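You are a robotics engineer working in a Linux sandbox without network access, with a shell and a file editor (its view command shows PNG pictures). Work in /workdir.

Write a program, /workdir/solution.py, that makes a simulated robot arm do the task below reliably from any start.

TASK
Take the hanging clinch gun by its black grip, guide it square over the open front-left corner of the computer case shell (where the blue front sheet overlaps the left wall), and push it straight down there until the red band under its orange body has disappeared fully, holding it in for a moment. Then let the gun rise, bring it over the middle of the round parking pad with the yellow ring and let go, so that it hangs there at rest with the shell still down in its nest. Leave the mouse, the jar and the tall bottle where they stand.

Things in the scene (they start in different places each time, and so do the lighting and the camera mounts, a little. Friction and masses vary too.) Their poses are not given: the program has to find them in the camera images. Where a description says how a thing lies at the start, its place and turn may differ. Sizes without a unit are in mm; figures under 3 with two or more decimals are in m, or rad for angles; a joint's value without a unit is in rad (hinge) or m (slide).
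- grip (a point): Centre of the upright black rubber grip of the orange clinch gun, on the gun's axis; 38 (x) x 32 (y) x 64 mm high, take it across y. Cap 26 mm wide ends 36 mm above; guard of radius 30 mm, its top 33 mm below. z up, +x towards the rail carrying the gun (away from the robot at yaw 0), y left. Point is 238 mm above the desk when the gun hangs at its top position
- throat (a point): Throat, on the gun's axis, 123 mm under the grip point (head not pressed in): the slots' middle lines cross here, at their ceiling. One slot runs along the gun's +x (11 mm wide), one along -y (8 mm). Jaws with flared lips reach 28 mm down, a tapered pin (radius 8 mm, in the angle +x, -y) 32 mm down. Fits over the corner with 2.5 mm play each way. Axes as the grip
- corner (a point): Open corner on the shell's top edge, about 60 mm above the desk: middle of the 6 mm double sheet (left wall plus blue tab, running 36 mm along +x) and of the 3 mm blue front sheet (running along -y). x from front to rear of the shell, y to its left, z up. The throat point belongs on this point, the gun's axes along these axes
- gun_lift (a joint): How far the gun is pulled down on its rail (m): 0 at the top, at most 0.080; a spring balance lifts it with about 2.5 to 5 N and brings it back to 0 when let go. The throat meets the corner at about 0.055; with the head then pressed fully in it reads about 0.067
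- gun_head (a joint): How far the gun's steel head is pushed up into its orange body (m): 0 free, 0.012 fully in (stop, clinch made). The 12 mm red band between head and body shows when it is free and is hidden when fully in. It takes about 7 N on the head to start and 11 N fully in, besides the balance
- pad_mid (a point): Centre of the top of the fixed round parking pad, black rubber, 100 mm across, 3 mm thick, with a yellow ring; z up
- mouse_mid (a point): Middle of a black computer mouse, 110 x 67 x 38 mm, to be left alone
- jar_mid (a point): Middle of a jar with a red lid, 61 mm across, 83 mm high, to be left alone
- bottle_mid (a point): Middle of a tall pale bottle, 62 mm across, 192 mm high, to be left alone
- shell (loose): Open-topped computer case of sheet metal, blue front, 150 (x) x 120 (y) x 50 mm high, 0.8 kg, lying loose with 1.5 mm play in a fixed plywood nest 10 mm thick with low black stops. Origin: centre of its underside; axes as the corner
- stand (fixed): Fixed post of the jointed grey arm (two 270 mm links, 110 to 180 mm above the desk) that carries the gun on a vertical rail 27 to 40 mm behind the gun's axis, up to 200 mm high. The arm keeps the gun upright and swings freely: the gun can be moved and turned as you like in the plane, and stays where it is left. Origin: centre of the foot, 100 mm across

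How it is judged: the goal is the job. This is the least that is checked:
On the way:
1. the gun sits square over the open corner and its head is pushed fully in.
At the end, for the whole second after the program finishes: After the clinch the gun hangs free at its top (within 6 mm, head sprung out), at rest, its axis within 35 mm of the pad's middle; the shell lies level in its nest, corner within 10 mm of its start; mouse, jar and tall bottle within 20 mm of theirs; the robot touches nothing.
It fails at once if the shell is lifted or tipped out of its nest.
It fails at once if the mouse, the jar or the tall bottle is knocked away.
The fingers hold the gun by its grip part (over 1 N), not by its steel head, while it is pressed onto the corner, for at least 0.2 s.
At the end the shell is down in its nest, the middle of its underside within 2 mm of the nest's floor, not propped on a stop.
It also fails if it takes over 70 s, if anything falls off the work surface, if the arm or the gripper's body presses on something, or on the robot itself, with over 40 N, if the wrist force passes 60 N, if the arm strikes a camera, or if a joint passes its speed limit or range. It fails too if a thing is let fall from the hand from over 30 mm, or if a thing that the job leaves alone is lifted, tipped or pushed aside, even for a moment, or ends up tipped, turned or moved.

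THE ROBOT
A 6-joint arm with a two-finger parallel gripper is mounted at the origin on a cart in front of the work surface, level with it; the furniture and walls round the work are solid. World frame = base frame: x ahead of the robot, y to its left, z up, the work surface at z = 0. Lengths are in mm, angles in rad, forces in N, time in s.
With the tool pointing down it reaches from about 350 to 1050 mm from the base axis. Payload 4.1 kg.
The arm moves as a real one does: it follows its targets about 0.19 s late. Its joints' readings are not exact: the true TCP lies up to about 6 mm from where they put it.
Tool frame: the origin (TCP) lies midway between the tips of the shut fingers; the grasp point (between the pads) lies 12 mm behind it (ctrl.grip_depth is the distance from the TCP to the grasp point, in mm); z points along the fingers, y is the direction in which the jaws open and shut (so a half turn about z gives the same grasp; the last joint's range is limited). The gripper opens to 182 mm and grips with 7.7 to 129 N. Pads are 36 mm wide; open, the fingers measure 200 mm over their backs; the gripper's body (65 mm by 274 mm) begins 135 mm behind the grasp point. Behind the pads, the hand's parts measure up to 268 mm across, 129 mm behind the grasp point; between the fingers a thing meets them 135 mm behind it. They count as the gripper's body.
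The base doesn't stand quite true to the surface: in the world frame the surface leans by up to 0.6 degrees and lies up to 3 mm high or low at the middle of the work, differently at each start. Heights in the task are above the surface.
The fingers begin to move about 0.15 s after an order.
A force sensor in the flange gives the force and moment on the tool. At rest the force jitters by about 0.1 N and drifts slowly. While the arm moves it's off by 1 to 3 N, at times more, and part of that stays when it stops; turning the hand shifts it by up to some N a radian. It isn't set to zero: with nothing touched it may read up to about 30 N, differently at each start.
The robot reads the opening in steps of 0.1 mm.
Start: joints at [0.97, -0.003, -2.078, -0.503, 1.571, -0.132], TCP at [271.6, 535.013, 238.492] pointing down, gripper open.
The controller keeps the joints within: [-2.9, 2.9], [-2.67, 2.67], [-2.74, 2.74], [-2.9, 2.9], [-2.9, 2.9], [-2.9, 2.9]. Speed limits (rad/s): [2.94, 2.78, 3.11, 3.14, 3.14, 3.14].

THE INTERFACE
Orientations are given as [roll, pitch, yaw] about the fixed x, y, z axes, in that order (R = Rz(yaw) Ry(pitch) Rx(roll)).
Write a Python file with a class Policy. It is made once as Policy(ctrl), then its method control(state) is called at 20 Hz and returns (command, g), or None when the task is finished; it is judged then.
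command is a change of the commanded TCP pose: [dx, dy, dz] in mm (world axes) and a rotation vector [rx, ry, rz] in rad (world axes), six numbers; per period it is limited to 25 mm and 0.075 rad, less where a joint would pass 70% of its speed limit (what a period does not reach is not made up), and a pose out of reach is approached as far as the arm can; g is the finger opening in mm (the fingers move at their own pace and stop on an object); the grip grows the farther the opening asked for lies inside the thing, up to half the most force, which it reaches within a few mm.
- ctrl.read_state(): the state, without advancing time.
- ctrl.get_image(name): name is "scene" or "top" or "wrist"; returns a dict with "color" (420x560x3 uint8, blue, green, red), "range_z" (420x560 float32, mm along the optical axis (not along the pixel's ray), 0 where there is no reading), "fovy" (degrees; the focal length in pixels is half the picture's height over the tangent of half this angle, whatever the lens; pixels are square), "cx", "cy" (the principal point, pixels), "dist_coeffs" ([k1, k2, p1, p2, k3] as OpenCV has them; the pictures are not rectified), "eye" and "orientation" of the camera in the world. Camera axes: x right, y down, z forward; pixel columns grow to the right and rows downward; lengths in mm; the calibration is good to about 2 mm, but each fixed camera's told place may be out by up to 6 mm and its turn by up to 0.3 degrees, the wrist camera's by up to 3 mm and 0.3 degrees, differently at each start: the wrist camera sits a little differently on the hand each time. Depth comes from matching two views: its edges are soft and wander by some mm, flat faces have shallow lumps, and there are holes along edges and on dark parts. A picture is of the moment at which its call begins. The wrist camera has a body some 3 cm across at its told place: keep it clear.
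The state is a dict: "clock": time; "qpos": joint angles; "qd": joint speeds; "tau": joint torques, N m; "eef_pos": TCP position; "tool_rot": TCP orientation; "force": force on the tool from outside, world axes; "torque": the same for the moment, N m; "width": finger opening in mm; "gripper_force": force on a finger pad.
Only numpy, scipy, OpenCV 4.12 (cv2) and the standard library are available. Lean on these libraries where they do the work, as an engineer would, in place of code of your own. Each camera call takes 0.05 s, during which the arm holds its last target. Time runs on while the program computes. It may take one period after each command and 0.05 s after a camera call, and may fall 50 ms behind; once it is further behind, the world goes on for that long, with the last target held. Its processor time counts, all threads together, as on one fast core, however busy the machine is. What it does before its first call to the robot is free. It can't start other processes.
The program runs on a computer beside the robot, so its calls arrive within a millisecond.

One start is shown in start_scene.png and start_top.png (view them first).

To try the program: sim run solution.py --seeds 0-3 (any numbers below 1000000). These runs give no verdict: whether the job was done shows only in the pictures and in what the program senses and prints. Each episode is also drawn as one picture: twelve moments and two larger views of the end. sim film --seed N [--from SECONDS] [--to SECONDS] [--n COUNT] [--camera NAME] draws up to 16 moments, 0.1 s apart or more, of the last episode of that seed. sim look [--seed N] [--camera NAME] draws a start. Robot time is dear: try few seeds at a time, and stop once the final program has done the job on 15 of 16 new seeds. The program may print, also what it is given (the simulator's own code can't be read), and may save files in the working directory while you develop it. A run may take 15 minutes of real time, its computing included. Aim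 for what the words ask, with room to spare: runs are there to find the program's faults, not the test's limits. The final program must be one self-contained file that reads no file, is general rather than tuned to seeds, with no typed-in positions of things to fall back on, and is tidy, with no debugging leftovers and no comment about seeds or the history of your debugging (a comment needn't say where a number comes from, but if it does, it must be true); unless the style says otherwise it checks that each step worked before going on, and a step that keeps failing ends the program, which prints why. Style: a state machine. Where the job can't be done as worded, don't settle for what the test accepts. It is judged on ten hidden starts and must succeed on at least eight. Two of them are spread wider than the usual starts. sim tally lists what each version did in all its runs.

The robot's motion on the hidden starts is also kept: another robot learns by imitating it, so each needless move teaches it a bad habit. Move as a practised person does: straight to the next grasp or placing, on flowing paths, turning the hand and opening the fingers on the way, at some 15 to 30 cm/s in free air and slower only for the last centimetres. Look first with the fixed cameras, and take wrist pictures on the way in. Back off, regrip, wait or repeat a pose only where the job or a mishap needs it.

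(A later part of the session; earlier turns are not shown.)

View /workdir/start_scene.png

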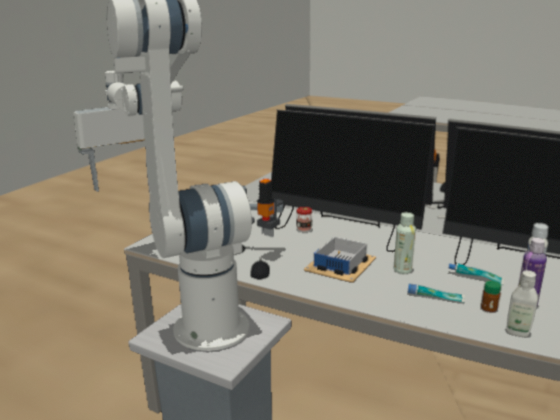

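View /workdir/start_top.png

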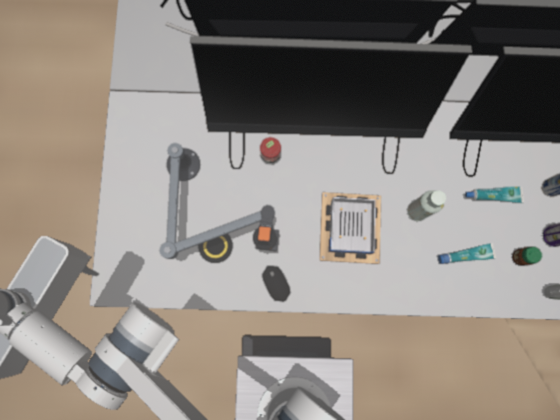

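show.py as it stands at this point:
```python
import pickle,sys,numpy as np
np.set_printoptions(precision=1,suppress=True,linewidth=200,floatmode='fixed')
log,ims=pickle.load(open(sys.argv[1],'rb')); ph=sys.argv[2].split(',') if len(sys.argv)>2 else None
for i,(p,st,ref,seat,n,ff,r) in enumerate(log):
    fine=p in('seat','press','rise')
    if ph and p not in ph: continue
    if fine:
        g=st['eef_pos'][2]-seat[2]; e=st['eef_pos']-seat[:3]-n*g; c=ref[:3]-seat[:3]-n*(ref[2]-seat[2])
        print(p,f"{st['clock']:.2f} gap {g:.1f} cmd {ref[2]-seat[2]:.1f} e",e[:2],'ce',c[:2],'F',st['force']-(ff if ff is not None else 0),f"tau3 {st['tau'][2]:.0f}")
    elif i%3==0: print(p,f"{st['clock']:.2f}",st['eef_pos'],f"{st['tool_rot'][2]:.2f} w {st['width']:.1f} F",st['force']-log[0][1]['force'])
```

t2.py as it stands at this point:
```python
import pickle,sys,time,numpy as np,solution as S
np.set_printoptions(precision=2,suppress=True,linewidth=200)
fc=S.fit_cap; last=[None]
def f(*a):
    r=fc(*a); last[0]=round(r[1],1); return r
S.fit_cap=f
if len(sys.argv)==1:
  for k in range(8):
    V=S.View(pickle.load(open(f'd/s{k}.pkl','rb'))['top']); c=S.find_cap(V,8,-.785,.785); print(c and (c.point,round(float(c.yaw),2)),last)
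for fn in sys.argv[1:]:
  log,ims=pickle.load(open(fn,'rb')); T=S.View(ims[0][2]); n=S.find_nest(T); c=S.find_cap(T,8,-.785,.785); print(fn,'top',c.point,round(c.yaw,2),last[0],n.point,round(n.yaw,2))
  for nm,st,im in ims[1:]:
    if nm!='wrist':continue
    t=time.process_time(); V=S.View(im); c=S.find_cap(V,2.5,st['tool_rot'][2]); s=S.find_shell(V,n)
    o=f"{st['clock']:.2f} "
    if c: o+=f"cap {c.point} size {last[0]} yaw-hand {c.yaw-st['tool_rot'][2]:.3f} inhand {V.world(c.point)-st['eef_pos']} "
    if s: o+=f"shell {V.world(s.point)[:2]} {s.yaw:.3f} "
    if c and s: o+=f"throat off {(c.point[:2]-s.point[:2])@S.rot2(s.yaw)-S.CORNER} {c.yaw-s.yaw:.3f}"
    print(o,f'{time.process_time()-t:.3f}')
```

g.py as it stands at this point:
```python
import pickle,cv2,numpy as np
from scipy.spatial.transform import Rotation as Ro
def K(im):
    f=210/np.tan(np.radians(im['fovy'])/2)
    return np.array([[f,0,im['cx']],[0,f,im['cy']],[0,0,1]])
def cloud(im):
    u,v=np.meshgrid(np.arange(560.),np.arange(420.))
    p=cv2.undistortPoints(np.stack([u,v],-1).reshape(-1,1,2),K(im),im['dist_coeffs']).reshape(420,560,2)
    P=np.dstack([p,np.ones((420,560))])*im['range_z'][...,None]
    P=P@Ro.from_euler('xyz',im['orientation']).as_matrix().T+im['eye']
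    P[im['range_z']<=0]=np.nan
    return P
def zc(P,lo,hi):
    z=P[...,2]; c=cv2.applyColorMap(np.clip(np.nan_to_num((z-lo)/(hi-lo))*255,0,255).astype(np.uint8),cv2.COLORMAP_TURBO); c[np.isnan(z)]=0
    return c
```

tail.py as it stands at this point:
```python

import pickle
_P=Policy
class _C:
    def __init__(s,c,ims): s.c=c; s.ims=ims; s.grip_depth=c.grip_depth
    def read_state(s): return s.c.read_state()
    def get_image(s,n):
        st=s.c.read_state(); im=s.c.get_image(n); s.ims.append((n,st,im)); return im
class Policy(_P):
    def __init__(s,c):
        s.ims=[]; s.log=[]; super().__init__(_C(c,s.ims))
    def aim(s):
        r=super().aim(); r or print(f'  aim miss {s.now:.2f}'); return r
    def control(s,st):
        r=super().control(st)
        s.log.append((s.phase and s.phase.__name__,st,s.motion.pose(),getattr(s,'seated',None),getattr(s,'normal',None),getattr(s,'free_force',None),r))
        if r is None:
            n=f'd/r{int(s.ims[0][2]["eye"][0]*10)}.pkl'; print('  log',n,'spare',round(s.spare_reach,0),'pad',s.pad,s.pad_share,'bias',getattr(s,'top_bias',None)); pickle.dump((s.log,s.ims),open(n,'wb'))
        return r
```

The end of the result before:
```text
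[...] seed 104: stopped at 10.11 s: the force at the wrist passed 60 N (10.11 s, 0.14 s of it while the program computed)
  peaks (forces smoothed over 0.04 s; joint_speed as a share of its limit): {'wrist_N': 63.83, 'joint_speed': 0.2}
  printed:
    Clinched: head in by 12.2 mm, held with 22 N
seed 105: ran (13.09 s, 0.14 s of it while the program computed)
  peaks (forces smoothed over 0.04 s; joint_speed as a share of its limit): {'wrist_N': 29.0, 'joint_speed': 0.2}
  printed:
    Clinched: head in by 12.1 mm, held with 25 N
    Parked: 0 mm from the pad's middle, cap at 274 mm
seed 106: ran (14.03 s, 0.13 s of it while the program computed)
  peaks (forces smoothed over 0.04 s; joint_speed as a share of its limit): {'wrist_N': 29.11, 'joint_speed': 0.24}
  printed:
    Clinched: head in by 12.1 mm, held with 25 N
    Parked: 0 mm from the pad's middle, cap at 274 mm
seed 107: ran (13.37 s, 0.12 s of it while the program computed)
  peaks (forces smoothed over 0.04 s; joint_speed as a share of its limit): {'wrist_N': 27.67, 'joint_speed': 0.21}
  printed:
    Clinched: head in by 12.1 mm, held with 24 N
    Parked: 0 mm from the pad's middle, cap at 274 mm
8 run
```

```bash
cd /workdir; sed -i 's/if r is None:/if r is None or (s.phase==s.park and np.linalg.norm(st["force"]-s.free_force)>20):/' tail.py; cat solution.py tail.py > dev.py; sim run dev.py --seeds 102,104; ls -t d | head -2
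```

```text
seed 102: ran (6.17 s, 0.12 s of it while the program computed)
  peaks (forces smoothed over 0.04 s; joint_speed as a share of its limit): {'wrist_N': 25.39, 'joint_speed': 0.22}
  printed:
      aim miss 4.22
    Stopped in CARRY: the gun is no longer held
      log d/r3249.pkl spare 222.0 pad [502.06041534 212.24724094  -1.55970757] 0.8285713791847229 bias [-5.64273591 -5.83568209 -8.19392803]
seed 104: stopped at 10.36 s: the force at the wrist passed 60 N (10.36 s, 0.11 s of it while the program computed)
  peaks (forces smoothed over 0.04 s; joint_speed as a share of its limit): {'wrist_N': 60.86, 'joint_speed': 0.2}
  printed:
      aim miss 4.11
    Clinched: head in by 12.2 mm, held with 28 N
seed 102 drawn, picture: /workdir/pics/film_44_102.png
seed 104 drawn, picture: /workdir/pics/film_44_104.png
2 run
r3249.pkl
r2995.pkl
```

View /workdir/pics/film_44_102.png

View /workdir/pics/film_44_104.png

```bash
cd /workdir; python3 show.py d/r3249.pkl grasp,carry; python3 t2.py d/r3249.pkl
```

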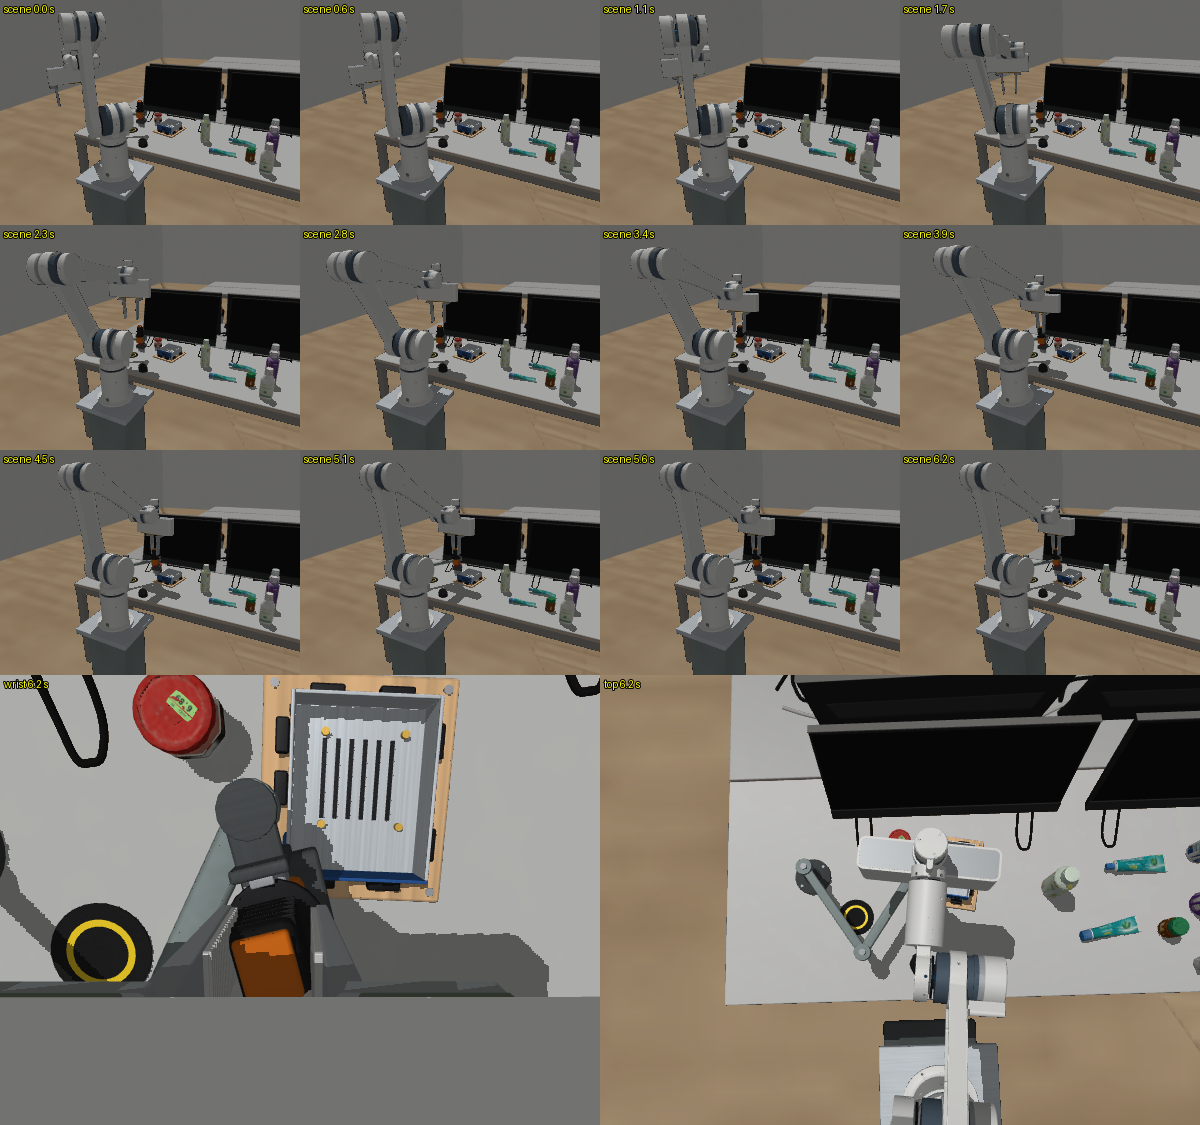

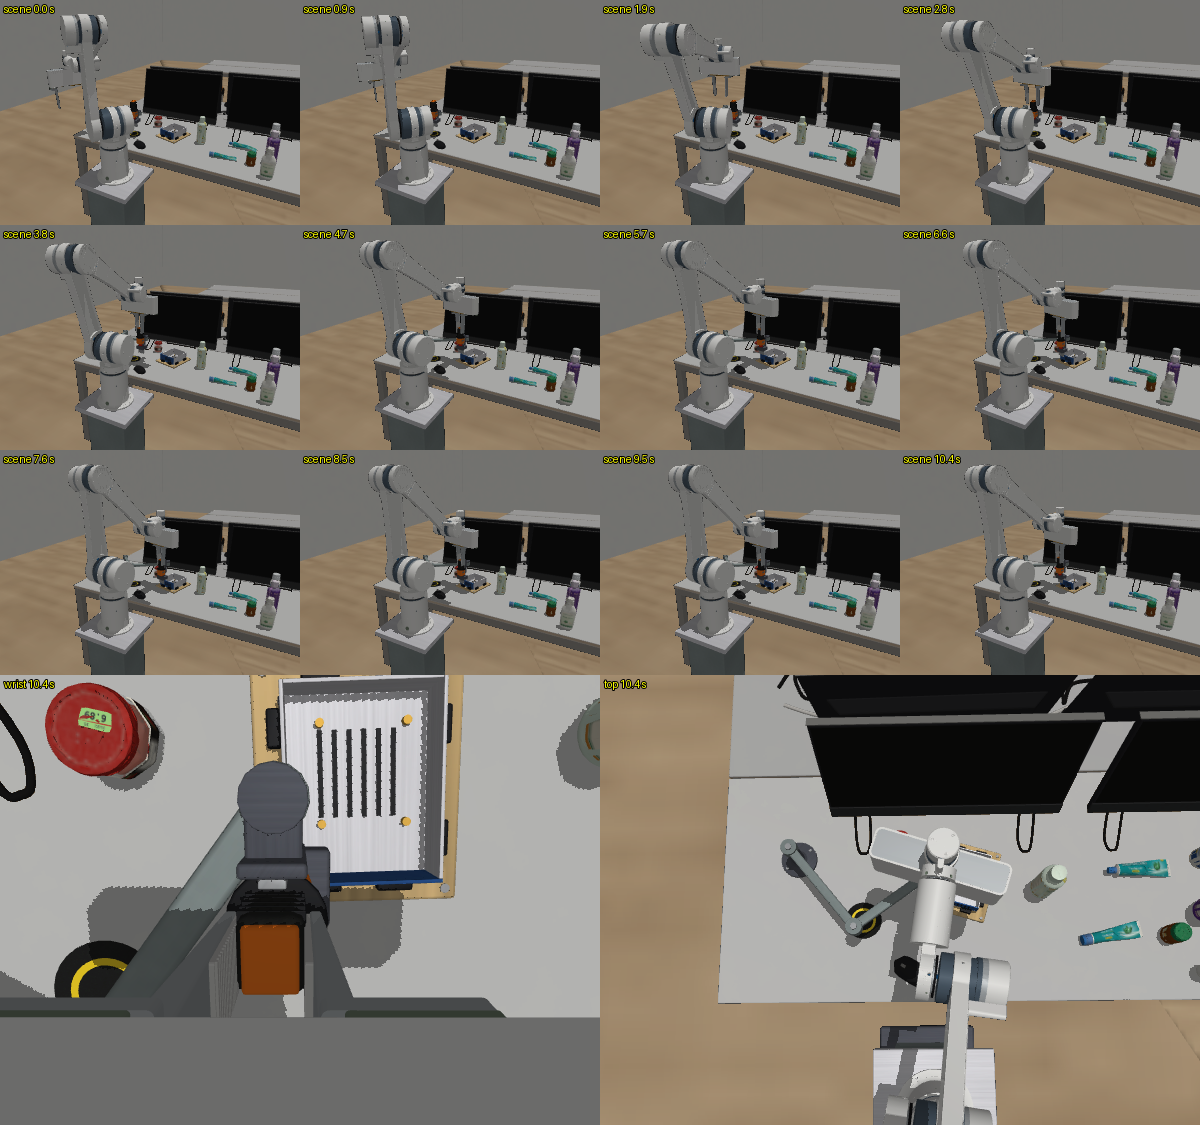

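```text
grasp 3.22 [422.7  83.1 233.0] 0.08 w 76.0 F [ 0.2  0.5 -0.4]
grasp 3.37 [423.2  82.8 227.5] 0.08 w 70.6 F [0.8 0.7 0.2]
grasp 3.52 [424.3  82.8 227.5] 0.08 w 36.8 F [0.9 0.8 0.2]
carry 3.67 [424.6  82.8 227.4] 0.08 w 31.6 F [0.1 2.0 3.0]
carry 3.82 [427.5  80.5 223.9] 0.08 w 31.6 F [-0.8  2.0  4.2]
carry 3.97 [443.1  72.2 218.6] 0.04 w 31.6 F [0.1 1.9 2.6]
carry 4.12 [471.8  59.0 216.8] -0.01 w 31.6 F [-0.1  0.1  2.6]
carry 4.32 [512.4  39.6 215.3] -0.07 w 32.4 F [-16.0  -7.0  20.1]
carry 4.52 [544.6  24.1 215.0] -0.12 w 36.4 F [ -6.4 -11.1  18.9]
carry 4.67 [552.7  19.3 214.9] -0.17 w 37.9 F [-10.1  -9.6  18.2]
carry 4.82 [553.0  19.3 214.9] -0.16 w 37.9 F [-7.9 -5.4 17.9]
d/r3249.pkl top [429.46  80.22 269.89] 0.08 0.3 [624. -56.   0.] -0.16
2.57 cap [428.33  82.37 273.53] size 0.8 yaw-hand -0.026 inhand [  2.62 -17.58 -44.87]  0.017
4.17 cap [486.78  54.45 262.66] size 0.7 yaw-hand -0.000 inhand [ 2.97  0.72 40.87]  0.017
4.37 cap [525.91  36.79 262.  ] size 0.7 yaw-hand 0.089 inhand [ 2.83  1.85 41.15] shell [621.22 -53.76] -0.181 throat off [-40.03  12.06] 0.186 0.020
```

```bash
cd /workdir; sed -i 's/(s.phase==s.park and np.linalg.norm(st\["force"\]-s.free_force)>20)/(s.phase in (s.park,s.rise) and np.linalg.norm(st["force"]-s.free_force)>40)/' tail.py; cat solution.py tail.py > dev.py; sim run dev.py --seeds 104 | cut -c1-200 | head -8; f=$(ls -t d/r* | head -1); python3 show.py $f carry,seat,press,rise | awk '!/^(seat|press)/ || NR%3==0'; python3 t2.py $f; python3 - <<E
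import pickle,cv2,numpy as np
from g import *
o=[]
for f,ks in (('d/r3249.pkl',(1,2,3)),('$f',(-3,-2,-1))):
    l,i=pickle.load(open(f,'rb'))
    o.append(np.hstack([cv2.resize(i[k][2]['color'][60:330,100:340],None,fx=2,fy=2) for k in ks]+[cv2.resize(zc(cloud(i[ks[-1]][2]),60,260)[60:330,100:340],None,fx=2,fy=2)]))
cv2.imwrite('a.png',np.vstack(o))
E
```

View /workdir/a.png

```text
seed 104: stopped at 10.36 s: the force at the wrist passed 60 N (10.36 s, 0.11 s of it while the program computed)
  peaks (forces smoothed over 0.04 s; joint_speed as a share of its limit): {'wrist_N': 60.86, 'joint_speed': 0.2}
  printed:
      aim miss 4.11
    Clinched: head in by 12.2 mm, held with 28 N
      log d/r3012.pkl spare 147.0 pad [491.30694124 180.09969114   1.64193247] 0.5265305638313293 bias [ 3.59890838 -3.47167774  5.41128404]
seed 104 drawn, picture: /workdir/pics/film_45_104.png
1 run
carry 3.36 [454.9 155.2 232.0] -0.04 w 31.6 F [-2.0 -0.7  2.0]
carry 3.51 [457.2 151.4 231.3] -0.04 w 31.6 F [-2.8  1.1  2.9]
carry 3.66 [464.1 136.5 227.4] -0.06 w 31.6 F [-2.4 -0.3  3.9]
carry 3.81 [473.5 111.4 220.4] -0.09 w 31.6 F [-2.5  0.1  2.3]
carry 3.96 [490.0  81.0 219.2] -0.14 w 31.6 F [-1.2 -1.5  3.0]
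carry 4.16 [512.9  39.3 218.8] -0.19 w 31.6 F [-3.0 -3.5  4.0]
carry 4.36 [530.6   6.0 218.3] -0.24 w 31.6 F [-7.5 -7.1  7.4]
seat 4.56 gap 42.2 cmd 46.6 e [-4.7  2.9] ce [0.1 0.1] F [0.0 0.0 0.0] tau3 40
seat 4.71 gap 42.1 cmd 42.1 e [-4.1 -0.2] ce [ 0.0 -0.0] F [0.0 0.0 0.0] tau3 24
seat 4.86 gap 41.5 cmd 37.6 e [-1.1 -1.6] ce [ 0.0 -0.0] F [0.0 0.0 0.0] tau3 19
seat 5.01 gap 40.4 cmd 33.1 e [ 2.0 -2.2] ce [ 0.0 -0.0] F [-0.7 -0.0  1.4] tau3 2
seat 5.21 gap 38.3 cmd 32.7 e [ 3.2 -2.8] ce [-0.6  0.0] F [ 0.5 -0.5  0.3] tau3 1
seat 5.36 gap 35.3 cmd 31.7 e [ 1.0 -2.4] ce [-1.8  0.1] F [ 0.0 -0.5  0.1] tau3 0
seat 5.51 gap 32.8 cmd 30.6 e [-1.0 -2.0] ce [-1.7  0.1] F [-0.0  0.3 -0.1] tau3 2
seat 5.66 gap 32.6 cmd 29.6 e [-0.9 -2.1] ce [-1.7  0.1] F [-0.4 -0.9 -5.0] tau3 4
seat 5.81 gap 32.5 cmd 27.4 e [ 0.0 -2.2] ce [-1.7  0.1] F [-0.6 -0.7 -1.3] tau3 4
seat 5.96 gap 31.8 cmd 26.3 e [ 1.2 -2.5] ce [-1.7  0.1] F [ 1.1  0.3 -2.1] tau3 -0
seat 6.11 gap 30.0 cmd 23.0 e [ 0.5 -2.3] ce [-1.7  0.1] F [ 1.5  1.1 -1.9] tau3 1
seat 6.26 gap 28.2 cmd 18.5 e [ 0.3 -2.3] ce [-1.8  0.1] F [ 1.4  1.5 -1.1] tau3 0
seat 6.41 gap 24.2 cmd 14.0 e [ 0.3 -2.3] ce [-2.0  0.1] F [ 2.3  1.4 -1.1] tau3 0
seat 6.56 gap 19.7 cmd 9.5 e [ 0.2 -2.2] ce [-2.2  0.1] F [ 2.3  2.9 -1.1] tau3 0
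seat 6.71 gap 15.2 cmd 5.0 e [ 0.0 -2.2] ce [-2.3  0.1] F [ 3.2  4.1 -2.2] tau3 0
seat 6.86 gap 10.5 cmd 0.5 e [-0.3 -2.3] ce [-2.3  0.1] F [ 3.5  4.8 -4.1] tau3 1
seat 7.01 gap 5.0 cmd -4.0 e [-1.6 -2.6] ce [-1.9  0.1] F [  9.4  10.2 -16.9] tau3 5
press 7.16 gap -0.0 cmd -10.0 e [-2.0 -3.8] ce [-1.2  0.0] F [  8.3  10.0 -11.2] tau3 5
press 7.31 gap -4.3 cmd -12.3 e [ 0.8 -5.2] ce [-1.2  0.0] F [ 7.4  9.0 -9.0] tau3 -1
press 7.46 gap -8.6 cmd -13.2 e [ 0.9 -6.1] ce [-1.2  0.0] F [ 8.7 10.1 -7.6] tau3 1
press 7.61 gap -9.9 cmd -13.9 e [ 0.0 -6.9] ce [-1.2  0.0] F [ 9.7  9.7 -6.7] tau3 0
press 7.76 gap -10.9 cmd -14.7 e [-0.5 -7.6] ce [-1.2  0.0] F [ 6.8  9.1 -6.5] tau3 2
press 7.91 gap -11.4 cmd -15.4 e [ 0.4 -7.2] ce [-1.2  0.0] F [ 1.7  6.5 12.4] tau3 6
press 8.06 gap -11.4 cmd -15.5 e [ 1.3 -7.0] ce [-1.2  0.0] F [-1.4  5.5 19.7] tau3 4
press 8.21 gap -11.4 cmd -15.7 e [ 1.5 -6.9] ce [-1.2  0.0] F [-0.3  4.4 15.2] tau3 -1
press 8.36 gap -11.4 cmd -16.3 e [ 1.6 -6.9] ce [-1.2  0.0] F [ 0.6  4.4 11.5] tau3 -6
press 8.51 gap -11.4 cmd -17.0 e [ 1.6 -7.0] ce [-1.2  0.0] F [ 1.5  5.0 11.6] tau3 -6
press 8.66 gap -11.4 cmd -17.3 e [ 1.7 -7.1] ce [-1.2  0.0] F [-1.3  4.7 16.6] tau3 -7
press 8.81 gap -11.4 cmd -17.5 e [ 1.9 -7.1] ce [-1.2  0.0] F [ 1.2  5.2 15.1] tau3 -7
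press 8.96 gap -11.5 cmd -17.5 e [ 2.2 -7.3] ce [-1.2  0.0] F [-4.3  4.9 23.6] tau3 -9
press 9.11 gap -11.5 cmd -17.1 e [ 2.4 -7.4] ce [-1.2  0.0] F [-4.6  3.8 26.0] tau3 -10
press 9.26 gap -11.5 cmd -16.5 e [ 2.5 -7.4] ce [-1.2  0.0] F [-3.9  3.1 28.4] tau3 -11
press 9.41 gap -11.5 cmd -15.9 e [ 2.6 -7.5] ce [-1.2  0.0] F [-3.6  2.5 28.1] tau3 -11
rise 9.46 gap -11.5 cmd -15.6 e [ 2.6 -7.5] ce [-1.2  0.0] F [-3.8  2.3 28.1] tau3 -11
rise 9.56 gap -11.5 cmd -14.6 e [ 2.6 -7.5] ce [-1.2  0.0] F [-3.9  2.2 28.2] tau3 -9
rise 9.61 gap -11.5 cmd -13.1 e [ 2.6 -7.5] ce [-1.2  0.0] F [-3.8  2.4 28.1] tau3 2
rise 9.66 gap -11.5 cmd -11.1 e [ 2.6 -7.5] ce [-1.1  0.0] F [-3.3  2.4 27.7] tau3 12
rise 9.71 gap -11.4 cmd -8.7 e [ 2.6 -7.5] ce [-1.1  0.0] F [-0.8  2.0 16.2] tau3 20
rise 9.76 gap -11.3 cmd -5.9 e [ 2.0 -7.4] ce [-1.0  0.0] F [10.0  5.4  4.3] tau3 28
rise 9.81 gap -11.3 cmd -2.7 e [ 0.8 -7.4] ce [-1.0  0.0] F [13.2  7.6 -2.7] tau3 35
rise 9.86 gap -11.0 cmd 0.7 e [-0.6 -7.4] ce [-0.9  0.0] F [12.2  7.8 -7.9] tau3 39
rise 9.91 gap -9.8 cmd 4.4 e [-1.5 -7.5] ce [-0.8  0.0] F [11.7  7.6 -8.7] tau3 40
rise 9.96 gap -7.9 cmd 8.2 e [-1.9 -7.7] ce [-0.8  0.0] F [11.3  6.5 -9.1] tau3 39
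rise 10.01 gap -5.7 cmd 12.1 e [-2.1 -7.5] ce [-0.7  0.0] F [  9.7   6.4 -10.2] tau3 40
rise 10.06 gap -3.4 cmd 16.1 e [-2.3 -7.2] ce [-0.6  0.0] F [  9.1   6.6 -10.5] tau3 41
rise 10.11 gap -0.9 cmd 20.1 e [-2.5 -6.9] ce [-0.5  0.0] F [  9.1   6.2 -11.7] tau3 42
rise 10.16 gap 1.7 cmd 24.0 e [-2.7 -6.7] ce [-0.5  0.0] F [ 10.1   8.8 -18.4] tau3 43
rise 10.21 gap 4.3 cmd 27.8 e [-3.1 -6.6] ce [-0.4  0.0] F [  9.5   8.7 -20.3] tau3 47
rise 10.26 gap 7.2 cmd 31.5 e [-3.6 -6.1] ce [-0.3  0.0] F [ 14.9   8.0 -34.6] tau3 51
rise 10.31 gap 8.2 cmd 34.9 e [-6.4 -4.7] ce [-0.3  0.0] F [  9.7   3.3 -68.7] tau3 69
d/r3012.pkl top [462.39 153.23 272.61] -0.03 7.0 [608. -92.   0.] -0.26
2.31 cap [459.68 154.85 273.92] size 0.4 yaw-hand -0.033 inhand [ 11.14 -12.62 -30.25]  0.017
4.06 cap [507.11  60.25 261.63] size 0.7 yaw-hand -0.004 inhand [ 3.09  0.72 40.98]  0.018
4.26 cap [527.65  22.68 261.41] size 0.6 yaw-hand 0.001 inhand [ 3.45  0.83 41.02] shell [597.16 -90.91] -0.292 throat off [-30.48  27.77] 0.078 0.020
4.46 cap [541.96  -3.8  261.3 ] size 0.6 yaw-hand 0.005 inhand [ 3.73  0.97 41.09] shell [597.08 -90.68] -0.292 throat off [-9.28  6.37] 0.045 0.020
5.06 cap [552.44 -15.04 260.07] size 0.6 yaw-hand 0.020 inhand [ 4.25  1.14 41.62] shell [597.09 -90.58] -0.291 throat off [ 4.15 -1.49] 0.025 0.020
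9.46 cap [553.44 -13.91 206.99] size 0.6 yaw-hand 0.017 inhand [ 2.46  0.4  41.21] shell [597.83 -90.59] -0.311 throat off [ 3.25 -1.51] 0.005 0.020
```

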